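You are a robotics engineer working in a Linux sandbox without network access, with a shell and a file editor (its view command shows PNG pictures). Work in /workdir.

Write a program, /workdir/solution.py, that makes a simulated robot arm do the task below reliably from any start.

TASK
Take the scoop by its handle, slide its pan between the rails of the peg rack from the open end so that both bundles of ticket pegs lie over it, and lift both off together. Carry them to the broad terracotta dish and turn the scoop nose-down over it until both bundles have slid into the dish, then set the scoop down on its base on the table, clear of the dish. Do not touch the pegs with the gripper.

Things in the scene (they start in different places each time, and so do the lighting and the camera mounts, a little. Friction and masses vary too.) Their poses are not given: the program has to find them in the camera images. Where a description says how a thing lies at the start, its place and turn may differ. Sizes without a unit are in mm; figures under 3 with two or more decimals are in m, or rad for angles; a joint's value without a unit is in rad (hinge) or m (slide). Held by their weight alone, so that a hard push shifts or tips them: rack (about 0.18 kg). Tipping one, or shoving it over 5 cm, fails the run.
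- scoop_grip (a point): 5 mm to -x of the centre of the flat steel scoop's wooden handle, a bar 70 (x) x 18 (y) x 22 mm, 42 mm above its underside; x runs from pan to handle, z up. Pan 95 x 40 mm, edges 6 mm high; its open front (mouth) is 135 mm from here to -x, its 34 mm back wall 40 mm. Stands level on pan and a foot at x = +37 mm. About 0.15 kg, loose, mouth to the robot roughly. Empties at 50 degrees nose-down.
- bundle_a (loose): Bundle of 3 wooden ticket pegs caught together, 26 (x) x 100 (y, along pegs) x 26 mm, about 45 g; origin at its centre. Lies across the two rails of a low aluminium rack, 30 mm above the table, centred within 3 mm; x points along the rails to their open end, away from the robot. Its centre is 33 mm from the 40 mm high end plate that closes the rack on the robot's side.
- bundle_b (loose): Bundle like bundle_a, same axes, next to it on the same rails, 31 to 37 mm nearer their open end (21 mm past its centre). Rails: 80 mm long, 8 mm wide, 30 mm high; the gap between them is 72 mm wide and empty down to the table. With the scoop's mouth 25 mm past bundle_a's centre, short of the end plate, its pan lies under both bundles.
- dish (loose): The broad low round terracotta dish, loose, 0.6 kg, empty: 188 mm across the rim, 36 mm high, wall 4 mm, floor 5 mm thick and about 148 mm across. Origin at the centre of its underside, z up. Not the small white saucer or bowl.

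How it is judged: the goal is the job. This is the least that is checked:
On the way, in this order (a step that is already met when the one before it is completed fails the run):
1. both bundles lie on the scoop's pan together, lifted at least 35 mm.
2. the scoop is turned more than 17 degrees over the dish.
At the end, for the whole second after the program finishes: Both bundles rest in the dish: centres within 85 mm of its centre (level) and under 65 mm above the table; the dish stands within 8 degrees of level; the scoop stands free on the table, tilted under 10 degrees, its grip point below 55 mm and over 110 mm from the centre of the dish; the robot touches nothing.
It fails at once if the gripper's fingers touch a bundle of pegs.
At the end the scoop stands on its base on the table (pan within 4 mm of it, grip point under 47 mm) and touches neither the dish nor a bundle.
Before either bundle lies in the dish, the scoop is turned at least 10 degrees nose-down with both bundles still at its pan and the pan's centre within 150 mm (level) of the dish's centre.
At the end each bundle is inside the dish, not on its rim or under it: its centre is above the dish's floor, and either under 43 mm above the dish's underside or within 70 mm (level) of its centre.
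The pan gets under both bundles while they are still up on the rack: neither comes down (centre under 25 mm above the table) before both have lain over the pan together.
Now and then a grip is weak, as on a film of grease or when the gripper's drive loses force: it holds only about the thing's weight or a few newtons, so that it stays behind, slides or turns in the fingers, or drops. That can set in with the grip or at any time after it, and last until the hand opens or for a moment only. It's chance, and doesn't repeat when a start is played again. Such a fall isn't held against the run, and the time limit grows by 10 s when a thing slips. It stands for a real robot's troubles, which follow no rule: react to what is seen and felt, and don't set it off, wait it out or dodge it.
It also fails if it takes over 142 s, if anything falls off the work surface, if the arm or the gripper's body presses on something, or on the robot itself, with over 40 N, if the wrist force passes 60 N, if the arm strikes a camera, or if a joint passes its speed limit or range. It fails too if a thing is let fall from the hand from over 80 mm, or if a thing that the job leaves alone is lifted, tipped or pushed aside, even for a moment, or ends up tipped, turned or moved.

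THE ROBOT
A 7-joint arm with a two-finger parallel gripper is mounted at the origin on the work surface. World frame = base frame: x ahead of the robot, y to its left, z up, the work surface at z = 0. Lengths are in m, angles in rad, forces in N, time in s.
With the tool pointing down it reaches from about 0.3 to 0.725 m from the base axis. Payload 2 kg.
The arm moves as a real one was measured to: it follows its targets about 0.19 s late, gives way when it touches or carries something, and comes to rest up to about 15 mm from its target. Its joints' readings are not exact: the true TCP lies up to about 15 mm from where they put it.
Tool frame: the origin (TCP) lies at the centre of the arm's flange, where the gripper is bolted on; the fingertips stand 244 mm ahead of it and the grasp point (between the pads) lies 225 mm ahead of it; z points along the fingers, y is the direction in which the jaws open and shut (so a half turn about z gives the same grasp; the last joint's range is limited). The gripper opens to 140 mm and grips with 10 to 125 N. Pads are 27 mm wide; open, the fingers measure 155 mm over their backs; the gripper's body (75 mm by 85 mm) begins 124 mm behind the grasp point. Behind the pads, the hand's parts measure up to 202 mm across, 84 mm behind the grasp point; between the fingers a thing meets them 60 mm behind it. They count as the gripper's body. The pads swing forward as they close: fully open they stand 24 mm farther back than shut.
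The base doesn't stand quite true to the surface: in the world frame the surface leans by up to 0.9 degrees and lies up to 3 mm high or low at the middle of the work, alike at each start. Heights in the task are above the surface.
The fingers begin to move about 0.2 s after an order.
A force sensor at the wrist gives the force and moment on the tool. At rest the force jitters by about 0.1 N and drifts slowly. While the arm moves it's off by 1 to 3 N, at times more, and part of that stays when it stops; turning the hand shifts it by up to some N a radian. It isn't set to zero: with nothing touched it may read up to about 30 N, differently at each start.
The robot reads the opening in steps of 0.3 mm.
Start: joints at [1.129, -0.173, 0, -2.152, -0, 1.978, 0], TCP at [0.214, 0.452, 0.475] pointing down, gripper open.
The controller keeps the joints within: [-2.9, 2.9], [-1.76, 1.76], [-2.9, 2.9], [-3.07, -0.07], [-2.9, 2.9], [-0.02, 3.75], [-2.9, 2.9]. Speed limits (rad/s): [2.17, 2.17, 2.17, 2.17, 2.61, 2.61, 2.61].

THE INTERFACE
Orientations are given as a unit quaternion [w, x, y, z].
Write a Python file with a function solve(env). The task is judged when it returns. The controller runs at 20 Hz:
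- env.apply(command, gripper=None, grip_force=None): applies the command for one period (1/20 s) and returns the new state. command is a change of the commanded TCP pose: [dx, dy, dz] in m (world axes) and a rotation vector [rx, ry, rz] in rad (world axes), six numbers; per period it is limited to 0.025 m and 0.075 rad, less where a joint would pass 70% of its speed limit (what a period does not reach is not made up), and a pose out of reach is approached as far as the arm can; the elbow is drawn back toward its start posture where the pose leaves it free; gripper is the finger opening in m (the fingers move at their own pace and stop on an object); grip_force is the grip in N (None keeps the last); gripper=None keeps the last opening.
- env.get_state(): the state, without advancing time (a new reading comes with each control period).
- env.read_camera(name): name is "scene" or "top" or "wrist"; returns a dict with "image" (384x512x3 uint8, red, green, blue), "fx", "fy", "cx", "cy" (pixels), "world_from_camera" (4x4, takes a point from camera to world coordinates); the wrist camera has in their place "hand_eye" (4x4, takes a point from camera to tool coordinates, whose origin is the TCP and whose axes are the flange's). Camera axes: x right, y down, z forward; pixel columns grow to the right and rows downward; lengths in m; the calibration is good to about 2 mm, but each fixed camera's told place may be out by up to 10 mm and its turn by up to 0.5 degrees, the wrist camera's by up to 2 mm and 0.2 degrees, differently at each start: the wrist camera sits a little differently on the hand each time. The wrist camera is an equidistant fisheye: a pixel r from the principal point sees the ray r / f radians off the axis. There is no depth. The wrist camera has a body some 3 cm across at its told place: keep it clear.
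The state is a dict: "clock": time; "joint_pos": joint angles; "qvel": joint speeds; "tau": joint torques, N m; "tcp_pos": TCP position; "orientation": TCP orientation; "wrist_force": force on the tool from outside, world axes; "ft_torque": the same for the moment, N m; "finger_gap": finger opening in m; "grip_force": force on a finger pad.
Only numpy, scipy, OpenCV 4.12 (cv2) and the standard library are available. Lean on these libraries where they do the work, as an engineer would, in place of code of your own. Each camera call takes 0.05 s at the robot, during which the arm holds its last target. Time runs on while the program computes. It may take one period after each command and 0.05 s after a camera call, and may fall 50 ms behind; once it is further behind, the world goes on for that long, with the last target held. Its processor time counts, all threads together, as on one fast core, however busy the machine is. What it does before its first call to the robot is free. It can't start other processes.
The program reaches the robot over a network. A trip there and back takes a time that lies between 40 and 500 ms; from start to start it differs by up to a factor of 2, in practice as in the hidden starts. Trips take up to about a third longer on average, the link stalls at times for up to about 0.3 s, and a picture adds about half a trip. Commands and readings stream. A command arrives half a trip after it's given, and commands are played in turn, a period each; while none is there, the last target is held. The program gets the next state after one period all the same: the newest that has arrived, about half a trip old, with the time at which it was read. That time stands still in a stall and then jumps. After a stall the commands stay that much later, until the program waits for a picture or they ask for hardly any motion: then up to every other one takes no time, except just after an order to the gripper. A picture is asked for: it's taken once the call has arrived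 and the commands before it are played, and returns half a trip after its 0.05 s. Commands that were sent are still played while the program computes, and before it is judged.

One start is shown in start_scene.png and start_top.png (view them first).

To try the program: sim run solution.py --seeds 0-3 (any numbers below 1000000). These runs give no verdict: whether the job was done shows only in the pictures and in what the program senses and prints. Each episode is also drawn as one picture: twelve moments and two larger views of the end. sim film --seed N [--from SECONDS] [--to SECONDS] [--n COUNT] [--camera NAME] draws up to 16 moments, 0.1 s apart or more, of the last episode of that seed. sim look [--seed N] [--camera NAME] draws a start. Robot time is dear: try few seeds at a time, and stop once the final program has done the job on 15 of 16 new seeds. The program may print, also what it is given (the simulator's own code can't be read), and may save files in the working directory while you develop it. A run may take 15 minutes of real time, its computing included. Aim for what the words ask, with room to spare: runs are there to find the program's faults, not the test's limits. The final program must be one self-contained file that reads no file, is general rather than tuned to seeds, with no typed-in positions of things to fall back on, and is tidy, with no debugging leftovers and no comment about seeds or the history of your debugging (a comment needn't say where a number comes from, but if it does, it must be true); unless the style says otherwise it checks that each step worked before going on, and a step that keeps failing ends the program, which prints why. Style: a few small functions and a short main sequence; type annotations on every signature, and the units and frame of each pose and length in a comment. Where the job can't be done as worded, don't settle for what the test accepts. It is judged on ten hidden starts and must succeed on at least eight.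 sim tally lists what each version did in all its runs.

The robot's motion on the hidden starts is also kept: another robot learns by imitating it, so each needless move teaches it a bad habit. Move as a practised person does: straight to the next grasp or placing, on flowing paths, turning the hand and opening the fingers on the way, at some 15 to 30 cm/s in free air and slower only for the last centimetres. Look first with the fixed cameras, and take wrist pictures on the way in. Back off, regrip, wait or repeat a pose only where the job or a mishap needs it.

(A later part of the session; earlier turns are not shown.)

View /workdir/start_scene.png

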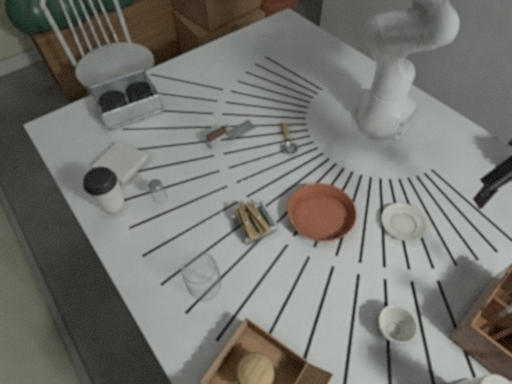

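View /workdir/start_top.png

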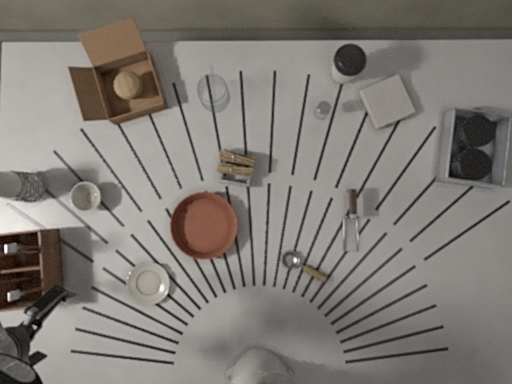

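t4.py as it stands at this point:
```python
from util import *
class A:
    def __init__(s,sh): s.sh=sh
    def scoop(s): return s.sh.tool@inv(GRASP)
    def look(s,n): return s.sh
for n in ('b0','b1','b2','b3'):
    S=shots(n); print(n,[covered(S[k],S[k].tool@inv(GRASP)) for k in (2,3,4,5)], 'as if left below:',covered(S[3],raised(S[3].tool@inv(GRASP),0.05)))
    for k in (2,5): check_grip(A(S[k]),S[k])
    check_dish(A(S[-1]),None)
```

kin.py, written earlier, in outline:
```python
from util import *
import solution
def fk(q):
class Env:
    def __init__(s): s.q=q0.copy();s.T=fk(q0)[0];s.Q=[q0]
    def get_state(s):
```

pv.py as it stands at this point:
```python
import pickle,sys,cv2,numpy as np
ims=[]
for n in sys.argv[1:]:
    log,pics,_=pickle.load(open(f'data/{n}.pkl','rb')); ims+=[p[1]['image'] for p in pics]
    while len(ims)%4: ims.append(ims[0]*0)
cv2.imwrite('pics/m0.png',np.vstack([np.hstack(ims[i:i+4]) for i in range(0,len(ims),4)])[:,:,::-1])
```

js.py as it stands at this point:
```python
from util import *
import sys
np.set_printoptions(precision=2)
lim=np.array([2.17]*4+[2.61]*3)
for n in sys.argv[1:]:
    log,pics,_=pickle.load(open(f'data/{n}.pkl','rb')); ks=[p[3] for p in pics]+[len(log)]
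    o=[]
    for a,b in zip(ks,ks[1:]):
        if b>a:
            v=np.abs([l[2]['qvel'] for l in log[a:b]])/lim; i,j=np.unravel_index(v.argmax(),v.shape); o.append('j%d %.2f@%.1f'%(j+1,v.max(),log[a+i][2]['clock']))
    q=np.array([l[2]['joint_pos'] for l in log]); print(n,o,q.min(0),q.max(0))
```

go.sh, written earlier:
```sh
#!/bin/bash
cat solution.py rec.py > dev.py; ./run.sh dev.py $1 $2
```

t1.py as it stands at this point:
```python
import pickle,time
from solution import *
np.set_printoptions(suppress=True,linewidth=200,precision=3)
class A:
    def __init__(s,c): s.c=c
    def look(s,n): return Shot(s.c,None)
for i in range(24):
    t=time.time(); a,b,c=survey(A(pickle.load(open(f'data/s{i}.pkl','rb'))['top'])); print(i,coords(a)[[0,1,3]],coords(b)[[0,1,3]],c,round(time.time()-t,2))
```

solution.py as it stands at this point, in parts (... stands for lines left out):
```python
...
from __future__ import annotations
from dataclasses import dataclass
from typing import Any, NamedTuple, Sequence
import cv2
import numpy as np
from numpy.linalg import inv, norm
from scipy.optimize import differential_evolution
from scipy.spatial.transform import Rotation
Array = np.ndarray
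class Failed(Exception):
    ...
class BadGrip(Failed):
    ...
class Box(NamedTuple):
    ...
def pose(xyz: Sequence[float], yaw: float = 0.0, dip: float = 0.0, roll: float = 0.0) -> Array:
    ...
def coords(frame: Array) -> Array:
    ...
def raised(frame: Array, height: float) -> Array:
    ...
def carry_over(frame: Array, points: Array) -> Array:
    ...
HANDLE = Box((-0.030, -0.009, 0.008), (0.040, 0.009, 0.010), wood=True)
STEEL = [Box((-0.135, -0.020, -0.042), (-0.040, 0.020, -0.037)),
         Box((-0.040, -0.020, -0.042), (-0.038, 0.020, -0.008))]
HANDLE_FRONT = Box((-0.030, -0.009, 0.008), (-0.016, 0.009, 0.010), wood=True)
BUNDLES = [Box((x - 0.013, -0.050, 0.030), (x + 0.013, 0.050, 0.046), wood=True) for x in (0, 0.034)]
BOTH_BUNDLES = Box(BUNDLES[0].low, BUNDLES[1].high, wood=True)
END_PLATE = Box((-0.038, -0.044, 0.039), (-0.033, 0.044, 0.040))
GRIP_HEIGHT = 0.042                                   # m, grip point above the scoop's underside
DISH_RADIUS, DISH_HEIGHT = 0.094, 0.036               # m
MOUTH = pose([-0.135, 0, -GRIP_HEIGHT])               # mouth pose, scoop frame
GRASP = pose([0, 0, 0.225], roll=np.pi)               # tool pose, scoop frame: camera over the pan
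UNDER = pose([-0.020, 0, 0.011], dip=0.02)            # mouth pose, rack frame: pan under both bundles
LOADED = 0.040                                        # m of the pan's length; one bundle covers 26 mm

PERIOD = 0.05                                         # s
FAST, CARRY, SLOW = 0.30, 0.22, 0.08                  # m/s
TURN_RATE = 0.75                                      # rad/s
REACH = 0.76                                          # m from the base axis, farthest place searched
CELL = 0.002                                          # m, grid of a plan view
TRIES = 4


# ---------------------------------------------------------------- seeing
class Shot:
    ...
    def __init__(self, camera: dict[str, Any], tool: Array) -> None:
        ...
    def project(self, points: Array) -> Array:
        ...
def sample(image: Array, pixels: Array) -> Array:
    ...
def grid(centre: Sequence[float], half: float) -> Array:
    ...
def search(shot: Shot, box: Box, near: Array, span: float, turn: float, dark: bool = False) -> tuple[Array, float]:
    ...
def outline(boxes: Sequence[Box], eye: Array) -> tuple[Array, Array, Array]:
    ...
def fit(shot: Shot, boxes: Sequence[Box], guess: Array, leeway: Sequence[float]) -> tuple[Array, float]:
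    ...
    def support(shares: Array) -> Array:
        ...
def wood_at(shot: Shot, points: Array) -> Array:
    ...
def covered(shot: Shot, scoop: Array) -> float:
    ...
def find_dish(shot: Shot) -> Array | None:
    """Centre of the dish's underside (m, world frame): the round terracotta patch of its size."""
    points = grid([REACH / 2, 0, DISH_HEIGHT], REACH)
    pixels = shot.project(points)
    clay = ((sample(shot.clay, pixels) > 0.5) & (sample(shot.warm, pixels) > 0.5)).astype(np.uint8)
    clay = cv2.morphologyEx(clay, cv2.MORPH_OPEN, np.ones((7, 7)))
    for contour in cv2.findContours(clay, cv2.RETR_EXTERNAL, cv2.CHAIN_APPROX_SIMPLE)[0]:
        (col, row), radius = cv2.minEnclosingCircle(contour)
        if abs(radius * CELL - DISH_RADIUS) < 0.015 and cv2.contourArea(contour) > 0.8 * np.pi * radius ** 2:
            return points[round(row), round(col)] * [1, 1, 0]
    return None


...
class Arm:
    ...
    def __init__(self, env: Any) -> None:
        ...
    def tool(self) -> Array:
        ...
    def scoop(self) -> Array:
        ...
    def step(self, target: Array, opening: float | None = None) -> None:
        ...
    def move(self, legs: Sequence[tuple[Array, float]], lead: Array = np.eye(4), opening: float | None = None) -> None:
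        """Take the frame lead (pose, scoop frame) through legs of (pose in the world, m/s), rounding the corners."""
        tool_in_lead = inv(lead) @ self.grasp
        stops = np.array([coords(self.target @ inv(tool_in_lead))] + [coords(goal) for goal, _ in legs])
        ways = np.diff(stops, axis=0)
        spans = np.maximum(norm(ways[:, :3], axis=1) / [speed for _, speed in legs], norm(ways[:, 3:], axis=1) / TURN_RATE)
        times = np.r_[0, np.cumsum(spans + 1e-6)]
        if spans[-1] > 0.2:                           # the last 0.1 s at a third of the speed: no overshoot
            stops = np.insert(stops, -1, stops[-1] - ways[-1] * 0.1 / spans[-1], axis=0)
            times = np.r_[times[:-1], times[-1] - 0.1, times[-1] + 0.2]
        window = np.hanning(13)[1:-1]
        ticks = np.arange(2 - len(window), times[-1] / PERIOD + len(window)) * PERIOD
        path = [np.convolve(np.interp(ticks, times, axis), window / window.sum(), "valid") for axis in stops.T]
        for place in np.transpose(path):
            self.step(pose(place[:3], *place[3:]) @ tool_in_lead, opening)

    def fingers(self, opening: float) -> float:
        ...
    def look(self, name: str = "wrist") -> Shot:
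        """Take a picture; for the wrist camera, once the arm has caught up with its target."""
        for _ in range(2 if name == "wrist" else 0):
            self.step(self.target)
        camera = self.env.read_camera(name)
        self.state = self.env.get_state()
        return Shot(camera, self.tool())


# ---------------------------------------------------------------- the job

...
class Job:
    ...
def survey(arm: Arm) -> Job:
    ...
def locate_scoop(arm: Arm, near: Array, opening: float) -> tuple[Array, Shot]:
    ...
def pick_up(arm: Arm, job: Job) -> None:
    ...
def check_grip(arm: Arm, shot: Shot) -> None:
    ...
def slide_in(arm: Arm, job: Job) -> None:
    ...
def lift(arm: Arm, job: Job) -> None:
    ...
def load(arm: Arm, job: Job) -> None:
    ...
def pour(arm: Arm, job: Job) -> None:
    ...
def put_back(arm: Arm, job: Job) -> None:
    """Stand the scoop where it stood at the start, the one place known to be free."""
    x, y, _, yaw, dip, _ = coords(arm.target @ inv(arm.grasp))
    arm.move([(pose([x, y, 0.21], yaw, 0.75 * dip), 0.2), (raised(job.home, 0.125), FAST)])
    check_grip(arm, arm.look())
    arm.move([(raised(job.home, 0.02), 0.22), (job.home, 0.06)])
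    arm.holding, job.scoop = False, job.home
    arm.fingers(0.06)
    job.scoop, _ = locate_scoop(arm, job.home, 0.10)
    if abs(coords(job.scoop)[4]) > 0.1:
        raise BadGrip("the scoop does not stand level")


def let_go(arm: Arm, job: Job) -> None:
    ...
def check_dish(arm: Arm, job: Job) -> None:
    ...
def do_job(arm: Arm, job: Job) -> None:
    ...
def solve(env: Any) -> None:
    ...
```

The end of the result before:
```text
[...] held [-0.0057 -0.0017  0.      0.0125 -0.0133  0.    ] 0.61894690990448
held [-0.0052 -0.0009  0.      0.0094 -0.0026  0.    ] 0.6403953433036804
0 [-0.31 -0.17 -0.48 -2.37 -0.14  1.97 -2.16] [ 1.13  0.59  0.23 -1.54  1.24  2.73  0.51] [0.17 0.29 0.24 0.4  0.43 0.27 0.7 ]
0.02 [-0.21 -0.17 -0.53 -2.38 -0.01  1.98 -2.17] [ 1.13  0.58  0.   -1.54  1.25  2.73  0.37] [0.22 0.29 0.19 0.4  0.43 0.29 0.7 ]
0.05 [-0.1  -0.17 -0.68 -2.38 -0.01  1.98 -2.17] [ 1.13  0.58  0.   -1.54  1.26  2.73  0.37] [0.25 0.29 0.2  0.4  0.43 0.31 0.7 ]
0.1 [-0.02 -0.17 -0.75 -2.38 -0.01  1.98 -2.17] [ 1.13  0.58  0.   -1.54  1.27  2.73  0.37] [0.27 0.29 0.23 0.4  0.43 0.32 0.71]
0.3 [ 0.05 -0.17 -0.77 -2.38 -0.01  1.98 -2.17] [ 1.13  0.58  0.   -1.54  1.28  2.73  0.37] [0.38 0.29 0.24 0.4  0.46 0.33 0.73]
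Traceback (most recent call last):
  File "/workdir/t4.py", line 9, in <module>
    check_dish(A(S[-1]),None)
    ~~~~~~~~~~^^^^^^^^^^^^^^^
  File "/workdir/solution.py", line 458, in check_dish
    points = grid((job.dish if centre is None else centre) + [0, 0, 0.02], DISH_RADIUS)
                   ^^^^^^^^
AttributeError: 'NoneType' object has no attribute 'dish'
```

```bash
cd /workdir; sed -i 's/cv2.contourArea(contour) > 0.8/cv2.contourArea(cv2.convexHull(contour)) > 0.8/' solution.py; python3 t4.py | grep dish; cat > k2.py <<'E'
import kin,solution as S,io,contextlib
from kin import *
kin.G=0.003
np.set_printoptions(precision=2)
class A0:
    def __init__(s,c): s.c=c
    def look(s,n): return Shot(s.c,None)
with contextlib.redirect_stdout(io.StringIO()): jobs=[survey(A0(pickle.load(open(f'data/s{i}.pkl','rb'))['top'])) for i in range(24)]
S.Arm.look=lambda s,n='':None; S.Arm.fingers=lambda s,o:.016
S.search=lambda sh,b,near,*a,**k:(near,1); S.fit=lambda sh,b,g,l:(g,1)
for i,j in enumerate(jobs):
    S.covered=lambda *a:0 if j.poured else .06 if j.home is not None and arm.holding else 0
    e=Env();arm=Arm(e)
    with contextlib.redirect_stdout(io.StringIO()): do_job(arm,j)
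    Q=np.array(e.Q);v=abs(np.diff(Q,axis=0))/.05/lim
    print(i,len(Q)/20,'cmd %.2f'%e.mx,'v',v.max(0),'@%.1f'%(v.max(1).argmax()/20),'q4',Q[:,3].min().round(2),Q[:,3].max().round(2),'q6',Q[:,5].max().round(2),'q7',abs(Q[:,6]).max().round(2))
E
python3 k2.py
```

```text
dish [ 0.486 -0.312  0.   ] 0.004672
dish [0.494 0.366 0.   ] 0.005232
dish [ 0.514 -0.242  0.   ] 0.005168
dish [0.524 0.378 0.   ] 0.0058
0 19.35 cmd 0.69 v [0.17 0.3  0.31 0.45 0.46 0.31 0.59] @14.8 q4 -2.52 -1.53 q6 2.78 q7 2.13
1 20.25 cmd 0.72 v [0.4  0.43 0.3  0.37 0.42 0.29 0.44] @13.7 q4 -2.55 -1.51 q6 2.79 q7 1.96
2 18.6 cmd 0.72 v [0.18 0.31 0.29 0.5  0.56 0.35 0.71] @14.2 q4 -2.44 -1.52 q6 2.74 q7 2.13
3 21.15 cmd 0.77 v [0.37 0.46 0.34 0.42 0.33 0.28 0.52] @16.9 q4 -2.52 -1.52 q6 2.79 q7 1.87
4 20.95 cmd 0.76 v [0.46 0.43 0.19 0.58 0.41 0.33 0.67] @17.1 q4 -2.51 -1.35 q6 2.85 q7 1.9
5 18.85 cmd 0.81 v [0.27 0.32 0.21 0.41 0.42 0.39 0.8 ] @14.8 q4 -2.32 -1.46 q6 2.74 q7 2.16
6 18.9 cmd 0.73 v [0.23 0.29 0.23 0.37 0.33 0.31 0.6 ] @14.6 q4 -2.38 -1.53 q6 2.87 q7 2.16
7 20.5 cmd 0.64 v [0.38 0.67 0.37 0.52 0.94 0.43 0.86] @13.8 q4 -2.72 -1.66 q6 2.82 q7 2.15
8 20.45 cmd 0.72 v [0.32 0.58 0.35 0.48 0.84 0.4  0.78] @13.8 q4 -2.69 -1.73 q6 2.87 q7 2.16
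9 18.45 cmd 0.67 v [0.18 0.29 0.41 0.39 0.58 0.29 0.64] @13.4 q4 -2.72 -1.85 q6 2.8 q7 2.14
10 20.2 cmd 0.71 v [0.38 0.52 0.46 0.43 0.69 0.32 0.65] @13.4 q4 -2.63 -1.76 q6 2.87 q7 2.2
11 19.95 cmd 0.78 v [0.44 0.5  0.52 0.55 0.72 0.33 0.68] @13.3 q4 -2.59 -1.52 q6 2.73 q7 2.22
12 18.55 cmd 0.77 v [0.24 0.37 0.54 0.44 0.43 0.25 0.65] @14.3 q4 -2.72 -1.79 q6 2.77 q7 2.12
13 18.0 cmd 0.77 v [0.22 0.32 0.42 0.51 0.69 0.38 1.  ] @13.9 q4 -2.49 -1.23 q6 2.74 q7 2.14
14 20.1 cmd 0.80 v [0.36 0.62 0.25 0.54 0.38 0.27 0.52] @15.7 q4 -2.57 -1.36 q6 2.6 q7 1.84
15 18.75 cmd 0.77 v [0.28 0.33 0.4  0.38 0.64 0.3  0.66] @14.7 q4 -2.69 -1.98 q6 2.88 q7 2.21
16 18.85 cmd 0.73 v [0.17 0.32 0.19 0.48 0.46 0.3  0.49] @13.7 q4 -2.36 -1.43 q6 2.7 q7 2.14
17 20.4 cmd 0.71 v [0.43 0.45 0.31 0.39 0.42 0.31 0.45] @13.8 q4 -2.59 -1.49 q6 2.66 q7 1.93
18 18.8 cmd 0.78 v [2.64 1.15 2.97 0.52 1.14 0.44 0.94] @15.3 q4 -2.56 -1.81 q6 2.82 q7 2.22
19 20.65 cmd 0.65 v [0.36 0.4  0.5  0.54 0.88 0.44 0.83] @14.0 q4 -2.49 -1.53 q6 2.79 q7 2.13
20 19.25 cmd 0.72 v [0.19 0.3  0.27 0.42 0.41 0.28 0.46] @14.7 q4 -2.53 -1.5 q6 2.69 q7 2.14
21 17.75 cmd 0.79 v [0.16 0.3  0.5  0.43 0.59 0.32 0.9 ] @13.7 q4 -2.57 -1.61 q6 2.73 q7 2.15
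22 20.55 cmd 0.71 v [0.55 0.41 0.67 0.55 0.7  0.34 0.66] @13.7 q4 -2.57 -1.4 q6 2.82 q7 2.19
23 18.5 cmd 0.78 v [0.15 0.33 0.49 0.45 0.62 0.34 0.89] @14.3 q4 -2.56 -1.74 q6 2.79 q7 2.15
```

```bash
cd /workdir; python3 - <<'E'
s=open('solution.py').read()
s=s.replace('''TURN_RATE = 0.75                                      # rad/s''','''TURN_RATES = np.array([0.7, 0.45, 0.45])              # rad/s in yaw, dip and roll''')
s=s.replace("norm(ways[:, 3:], axis=1) / TURN_RATE)","norm(ways[:, 3:] / TURN_RATES, axis=1))")
s=s.replace('''        self.state = self.env.get_state()
        return Shot''','''        self.state = self.env.get_state()
        lag = coords(inv(self.target) @ self.tool())
        print("lag", lag.round(3)) #D
        if norm(lag[:3]) > 0.018 or norm(lag[3:]) > 0.05:     # the controller has cut a move short
            self.target = self.tool()
        return Shot''')
s=s.replace("(raised(job.home, 0.125), FAST)","(raised(job.home, 0.125), 0.26)")
open('solution.py','w').write(s)
E
python3 k2.py
```

```text
0 20.85 cmd 0.66 v [0.16 0.26 0.27 0.33 0.33 0.22 0.52] @16.1 q4 -2.52 -1.52 q6 2.78 q7 2.13
1 21.65 cmd 0.70 v [0.24 0.42 0.28 0.34 0.32 0.21 0.37] @2.5 q4 -2.55 -1.5 q6 2.79 q7 1.96
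2 20.0 cmd 0.66 v [0.16 0.27 0.25 0.39 0.39 0.24 0.61] @15.4 q4 -2.45 -1.52 q6 2.74 q7 2.13
3 22.5 cmd 0.67 v [0.33 0.43 0.32 0.41 0.33 0.25 0.46] @18.1 q4 -2.52 -1.51 q6 2.79 q7 1.87
4 22.35 cmd 0.66 v [0.4  0.4  0.19 0.52 0.35 0.29 0.58] @18.4 q4 -2.51 -1.35 q6 2.85 q7 1.9
5 20.6 cmd 0.71 v [0.22 0.26 0.16 0.34 0.32 0.32 0.61] @16.4 q4 -2.32 -1.46 q6 2.74 q7 2.16
6 20.4 cmd 0.72 v [0.21 0.26 0.2  0.33 0.26 0.28 0.52] @15.9 q4 -2.38 -1.52 q6 2.87 q7 2.16
7 21.85 cmd 0.60 v [0.3  0.67 0.37 0.33 0.65 0.27 0.51] @2.9 q4 -2.72 -1.64 q6 2.82 q7 2.15
8 21.8 cmd 0.72 v [0.3  0.58 0.33 0.33 0.52 0.26 0.47] @2.8 q4 -2.69 -1.72 q6 2.87 q7 2.16
9 19.85 cmd 0.58 v [0.15 0.25 0.36 0.28 0.4  0.21 0.43] @14.5 q4 -2.72 -1.85 q6 2.8 q7 2.14
10 21.5 cmd 0.62 v [0.35 0.52 0.42 0.39 0.44 0.22 0.43] @2.7 q4 -2.64 -1.76 q6 2.87 q7 2.2
11 21.2 cmd 0.68 v [0.4  0.5  0.48 0.49 0.43 0.3  0.57] @16.8 q4 -2.59 -1.52 q6 2.73 q7 2.22
12 20.1 cmd 0.70 v [0.18 0.33 0.47 0.39 0.3  0.22 0.56] @15.7 q4 -2.72 -1.79 q6 2.77 q7 2.12
13 19.8 cmd 0.60 v [0.22 0.25 0.29 0.39 0.47 0.24 0.69] @15.3 q4 -2.49 -1.23 q6 2.74 q7 2.14
14 21.65 cmd 0.65 v [0.21 0.48 0.25 0.47 0.28 0.24 0.42] @16.9 q4 -2.57 -1.36 q6 2.6 q7 1.85
15 20.15 cmd 0.60 v [0.29 0.28 0.37 0.28 0.38 0.2  0.51] @15.8 q4 -2.69 -1.97 q6 2.88 q7 2.21
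16 20.15 cmd 0.73 v [0.15 0.3  0.17 0.44 0.32 0.24 0.42] @16.8 q4 -2.36 -1.43 q6 2.7 q7 2.14
17 21.7 cmd 0.62 v [0.27 0.45 0.29 0.37 0.35 0.21 0.33] @2.7 q4 -2.59 -1.49 q6 2.66 q7 1.94
18 20.05 cmd 0.66 v [4.61 5.97 3.51 0.86 6.77 1.84 4.47] @16.6 q4 -2.56 -1.78 q6 2.82 q7 2.22
19 22.0 cmd 0.60 v [0.35 0.4  0.48 0.41 0.53 0.27 0.5 ] @14.6 q4 -2.49 -1.54 q6 2.79 q7 2.13
20 20.7 cmd 0.72 v [0.19 0.26 0.24 0.32 0.29 0.22 0.4 ] @15.8 q4 -2.53 -1.5 q6 2.69 q7 2.14
21 19.5 cmd 0.55 v [0.16 0.22 0.34 0.3  0.41 0.22 0.62] @15.1 q4 -2.57 -1.61 q6 2.73 q7 2.15
22 21.85 cmd 0.62 v [0.51 0.41 0.63 0.5  0.42 0.29 0.45] @17.9 q4 -2.58 -1.4 q6 2.82 q7 2.19
23 20.2 cmd 0.61 v [0.14 0.26 0.38 0.35 0.44 0.24 0.69] @15.7 q4 -2.56 -1.74 q6 2.79 q7 2.15
```

```bash
cd /workdir; ./go.sh 13,14,18,20 c; python3 pv.py c14 c20; python3 js.py c13 c14 c18 c20
```

View /workdir/pics/m0.png

```text
seed 13: ran (29.96 s, 0.69 s of it while the program computed)
  peaks (forces smoothed over 0.04 s; joint_speed as a share of its limit): {'wrist_N': 4.75, 'joint_speed': 0.65}
  printed:
      [top t=0.4]
    lag [-0.  0.  0.  0.  0.  0.]
    survey 0.24544790387153625 0.7848275899887085
      [wrist t=4.0]
    lag [-0.003  0.003  0.    -0.018 -0.006 -0.005]
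    scoop [ 0.6094  0.1273  0.0365 -0.166  -0.      0.    ] 0.6168650388717651 0.597668468952179
    grasp [ 0.0018  0.     -0.0027  0.      0.0141  0.    ] 0.017696
      [wrist t=8.7]
    lag [-0.003  0.001  0.004  0.001 -0.016 -0.004]
    held [-0.0009 -0.0002  0.      0.0122 -0.0274 -0.    ] 0.5999918580055237
    rack [ 0.6168 -0.0627  0.0047 -0.3553 -0.      0.    ] [ 0.0019 -0.0014  0.0047 -0.0353 -0.      0.    ] 0.8218849301338196 0.5227181315422058
      [wrist t=12.8]
    lag [-0.004 -0.     0.003  0.006 -0.019 -0.019]
    in [-0.0177 -0.003   0.0065  0.0107  0.0385 -0.0194] [-0.0011 -0.0014 -0.0007 -0.0161 -0.      0.    ] 0.2651439905166626 0.054
      [wrist t=15.0]
    lag [-0.003 -0.001  0.006  0.007 -0.018 -0.022]
    up 0.052000000000000005
      [wrist t=19.7]
    lag [-0.001  0.004  0.008  0.002  0.034 -0.003]
    poured 0.0
      [wrist t=23.4]
    lag [-0.002  0.003  0.005 -0.015 -0.012  0.01 ]
    held [-0.0008  0.0009  0.      0.0128 -0.0206  0.    ] 0.6011642217636108
      [wrist t=27.8]
    lag [ 0.002  0.     0.002  0.006 -0.021 -0.006]
    scoop [ 0.6071  0.1247  0.0367 -0.1428 -0.      0.    ] 0.6572526693344116 0.6130625009536743
      [top t=28.4]
    lag [ 0.002  0.     0.002  0.006 -0.021 -0.006]
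    dish [ 0.486 -0.222  0.   ] 0.006372
    Done: the bundles are in the dish and the scoop stands on the table.
    /workdir/data/e_1799223150042506848.pkl
seed 14: ran (35.28 s, 0.61 s of it while the program computed)
  peaks (forces smoothed over 0.04 s; joint_speed as a share of its limit): {'wrist_N': 4.58, 'joint_speed': 0.58}
  printed:
      [top t=0.6]
    lag [-0. -0. -0. -0. -0. -0.]
    survey 0.5937743186950684 0.8249413967132568
      [wrist t=5.0]
    lag [-0.003 -0.002 -0.     0.001  0.01  -0.01 ]
    scoop [ 0.5264 -0.1851  0.0402  0.1295 -0.      0.    ] 0.22427219152450562 0.5003027319908142
    grasp [ 0.0013  0.     -0.0028 -0.      0.0106  0.    ] 0.016116
      [wrist t=10.4]
    lag [-0.003 -0.     0.004 -0.005 -0.02   0.008]
    held [-0.0002  0.0005  0.      0.0037  0.0239  0.    ] 0.5551744103431702
    rack [ 0.6072  0.0356  0.0004  0.3851 -0.      0.    ] [ 0.0084 -0.0028  0.0004 -0.0149 -0.      0.    ] 0.7683573365211487 0.4373074173927307
      [wrist t=14.8]
    lag [-0.004  0.001  0.003 -0.011 -0.02   0.017]
    in [-0.0174 -0.0011  0.0084  0.0177  0.0404  0.0173] [-0.0011  0.0036 -0.0028 -0.0074 -0.      0.    ] 0.45533424615859985 0.062
      [wrist t=17.3]
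    lag [-0.003  0.001  0.005 -0.013 -0.02   0.019]
    up 0.056
      [wrist t=23.3]
    lag [-0.     0.004  0.005 -0.015  0.039  0.003]
    poured 0.0
      [wrist t=27.8]
    lag [-0.002 -0.002  0.005  0.006 -0.009 -0.019]
    held [-0.0004  0.      0.      0.0036  0.0241  0.    ] 0.5663657784461975
      [wrist t=32.6]
    lag [ 0.002  0.     0.003 -0.011 -0.022  0.004]
    scoop [ 0.5228 -0.1877  0.0401  0.1241 -0.      0.    ] 0.25628405809402466 0.4898240268230438
      [top t=33.6]
    lag [ 0.002  0.     0.003 -0.011 -0.022  0.004]
    dish [0.534 0.392 0.   ] 0.0049239999999999996
    Done: the bundles are in the dish and the scoop stands on the table.
    /workdir/data/e_1799223153914447707.pkl
seed 18: ran (33.57 s, 0.69 s of it while the program computed)
  peaks (forces smoothed over 0.04 s; joint_speed as a share of its limit): {'wrist_N': 4.94, 'joint_speed': 0.6}
  printed:
      [top t=0.7]
    lag [ 0.  0. -0.  0. -0.  0.]
    survey 0.6854534149169922 0.8329160213470459
      [wrist t=5.5]
    lag [-0.002 -0.     0.001 -0.012 -0.018 -0.009]
    scoop [ 0.585  -0.2448  0.0389 -0.1596 -0.      0.    ] 0.8314712047576904 0.6204735040664673
    grasp [ 0.0034 -0.     -0.002   0.      0.0077 -0.    ] 0.016116
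      [wrist t=10.7]
    lag [ 0.006  0.001  0.005 -0.01   0.02   0.016]
    held [-0.0009 -0.0011  0.      0.017  -0.0281 -0.    ] 0.6191350221633911
    rack [ 0.4955  0.0247 -0.0079 -0.1897 -0.      0.    ] [-0.0007  0.0075 -0.0079 -0.0297 -0.      0.    ] 0.8151732683181763 0.5505320429801941
      [wrist t=15.1]
    lag [-0.004  0.     0.003  0.004 -0.02  -0.014]
    in [-0.0189 -0.0065  0.0006 -0.0209  0.0397 -0.0137] [ 0.0005  0.0033  0.0052  0.0171 -0.      0.    ] 0.48804715275764465 0.062
      [wrist t=17.6]
    lag [ 0.     0.     0.008  0.005 -0.018 -0.013]
    up 0.054
      [wrist t=22.3]
    lag [ 0.001 -0.006  0.003 -0.007  0.028  0.002]
    poured 0.0
      [wrist t=26.3]
    lag [-0.002 -0.002  0.005  0.009 -0.014 -0.01 ]
    held [-0.0009 -0.0012  0.      0.0143 -0.0314 -0.    ] 0.6354832649230957
      [wrist t=30.9]
    lag [ 0.002 -0.     0.002 -0.012 -0.02   0.007]
    scoop [ 0.5826 -0.243   0.0356 -0.1356 -0.      0.    ] 0.8369917869567871 0.6357355117797852
      [top t=31.9]
    lag [ 0.002 -0.     0.002 -0.012 -0.02   0.007]
    dish [0.43  0.208 0.   ] 0.004732
    Done: the bundles are in the dish and the scoop stands on the table.
    /workdir/data/e_1799223156535924562.pkl
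seed 20: ran (31.25 s, 0.63 s of it while the program computed)
  peaks (forces smoothed over 0.04 s; joint_speed as a share of its limit): {'wrist_N': 3.61, 'joint_speed': 0.39}
  printed:
      [top t=0.5]
    lag [ 0. -0.  0.  0.  0.  0.]
    survey 0.5651513338088989 0.8506922721862793
      [wrist t=3.5]
    lag [-0.004  0.003 -0.001 -0.018  0.005 -0.012]
    scoop [ 0.5435  0.3184  0.0383  0.2599 -0.      0.    ] 0.6378405690193176 0.5984422564506531
    grasp [ 0.0051 -0.     -0.0031  0.      0.0094 -0.    ] 0.016116
      [wrist t=8.8]
    lag [-0.003  0.     0.004 -0.004 -0.018 -0.01 ]
    held [-0.0008 -0.0008 -0.     -0.0041 -0.0231 -0.    ] 0.5783699750900269
    rack [ 0.5632 -0.1087  0.0015 -0.2594 -0.      0.    ] [-0.0015 -0.0035  0.0015 -0.0194 -0.      0.    ] 0.8520536422729492 0.5371377468109131
      [wrist t=12.9]
    lag [-0.004 -0.001  0.003  0.009 -0.015  0.007]
    in [-0.017   0.0069  0.0093 -0.0094  0.0353  0.0069] [-0.0026 -0.0027 -0.0029 -0.0001 -0.      0.    ] 0.37435945868492126 0.056
      [wrist t=15.1]
    lag [-0.003 -0.001  0.005  0.008 -0.015  0.008]
    up 0.056
      [wrist t=20.1]
    lag [-0.002  0.005  0.008  0.003  0.029  0.001]
    poured 0.0
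      [wrist t=24.7]
    lag [-0.002  0.003  0.005 -0.014 -0.015  0.005]
    held [-0.0006 -0.0011  0.     -0.0069 -0.0219 -0.    ] 0.610120415687561
      [wrist t=28.9]
    lag [ 0.002  0.001  0.002  0.007 -0.02  -0.008]
    scoop [ 0.5441  0.3117  0.0354  0.2605 -0.      0.    ] 0.6419815421104431 0.5588952302932739
      [top t=29.7]
    lag [ 0.002  0.001  0.003  0.007 -0.02  -0.008]
    dish [ 0.454 -0.374  0.   ] 0.004984
    Done: the bundles are in the dish and the scoop stands on the table.
    /workdir/data/e_1799223150574448488.pkl
seed 13 drawn, picture: /workdir/pics/film_39_13.png
seed 14 drawn, picture: /workdir/pics/film_39_14.png
seed 18 drawn, picture: /workdir/pics/film_39_18.png
seed 20 drawn, picture: /workdir/pics/film_39_20.png
4 run
c13 ['j2 0.21@3.2', 'j4 0.34@7.9', 'j6 0.21@11.6', 'j6 0.16@14.2', 'j5 0.43@18.4', 'j7 0.65@21.4', 'j6 0.17@24.7'] [-0.58 -0.17 -0.3  -2.46 -0.1   1.91 -2.07] [ 1.13  0.72  0.46 -1.24  1.48  2.66  0.42]
c14 ['j2 0.27@3.9', 'j4 0.36@9.4', 'j6 0.21@13.7', 'j6 0.16@16.3', 'j7 0.31@20.2', 'j7 0.58@26.1', 'j6 0.19@29.0'] [-0.18 -0.45 -0.6  -2.55 -0.78  1.93 -0.52] [ 1.13  0.65  0.09 -1.34  0.1   2.58  2.05]
c18 ['j2 0.32@4.4', 'j4 0.22@9.8', 'j6 0.19@14.1', 'j6 0.13@16.7', 'j7 0.33@20.7', 'j7 0.60@24.6', 'j6 0.17@27.6'] [-0.29 -0.43 -0.57 -2.55 -1.24  1.98 -0.32] [ 1.13  0.47  0.23 -1.81  0.14  2.79  2.19]
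c20 ['j2 0.21@2.5', 'j1 0.20@7.5', 'j6 0.21@11.9', 'j6 0.13@14.2', 'j7 0.30@18.7', 'j7 0.39@22.7', 'j6 0.16@25.9'] [-1.   -0.24 -0.22 -2.47 -0.16  1.98 -2.1 ] [ 1.13  0.54  0.68 -1.53  1.15  2.67  0.36]
```

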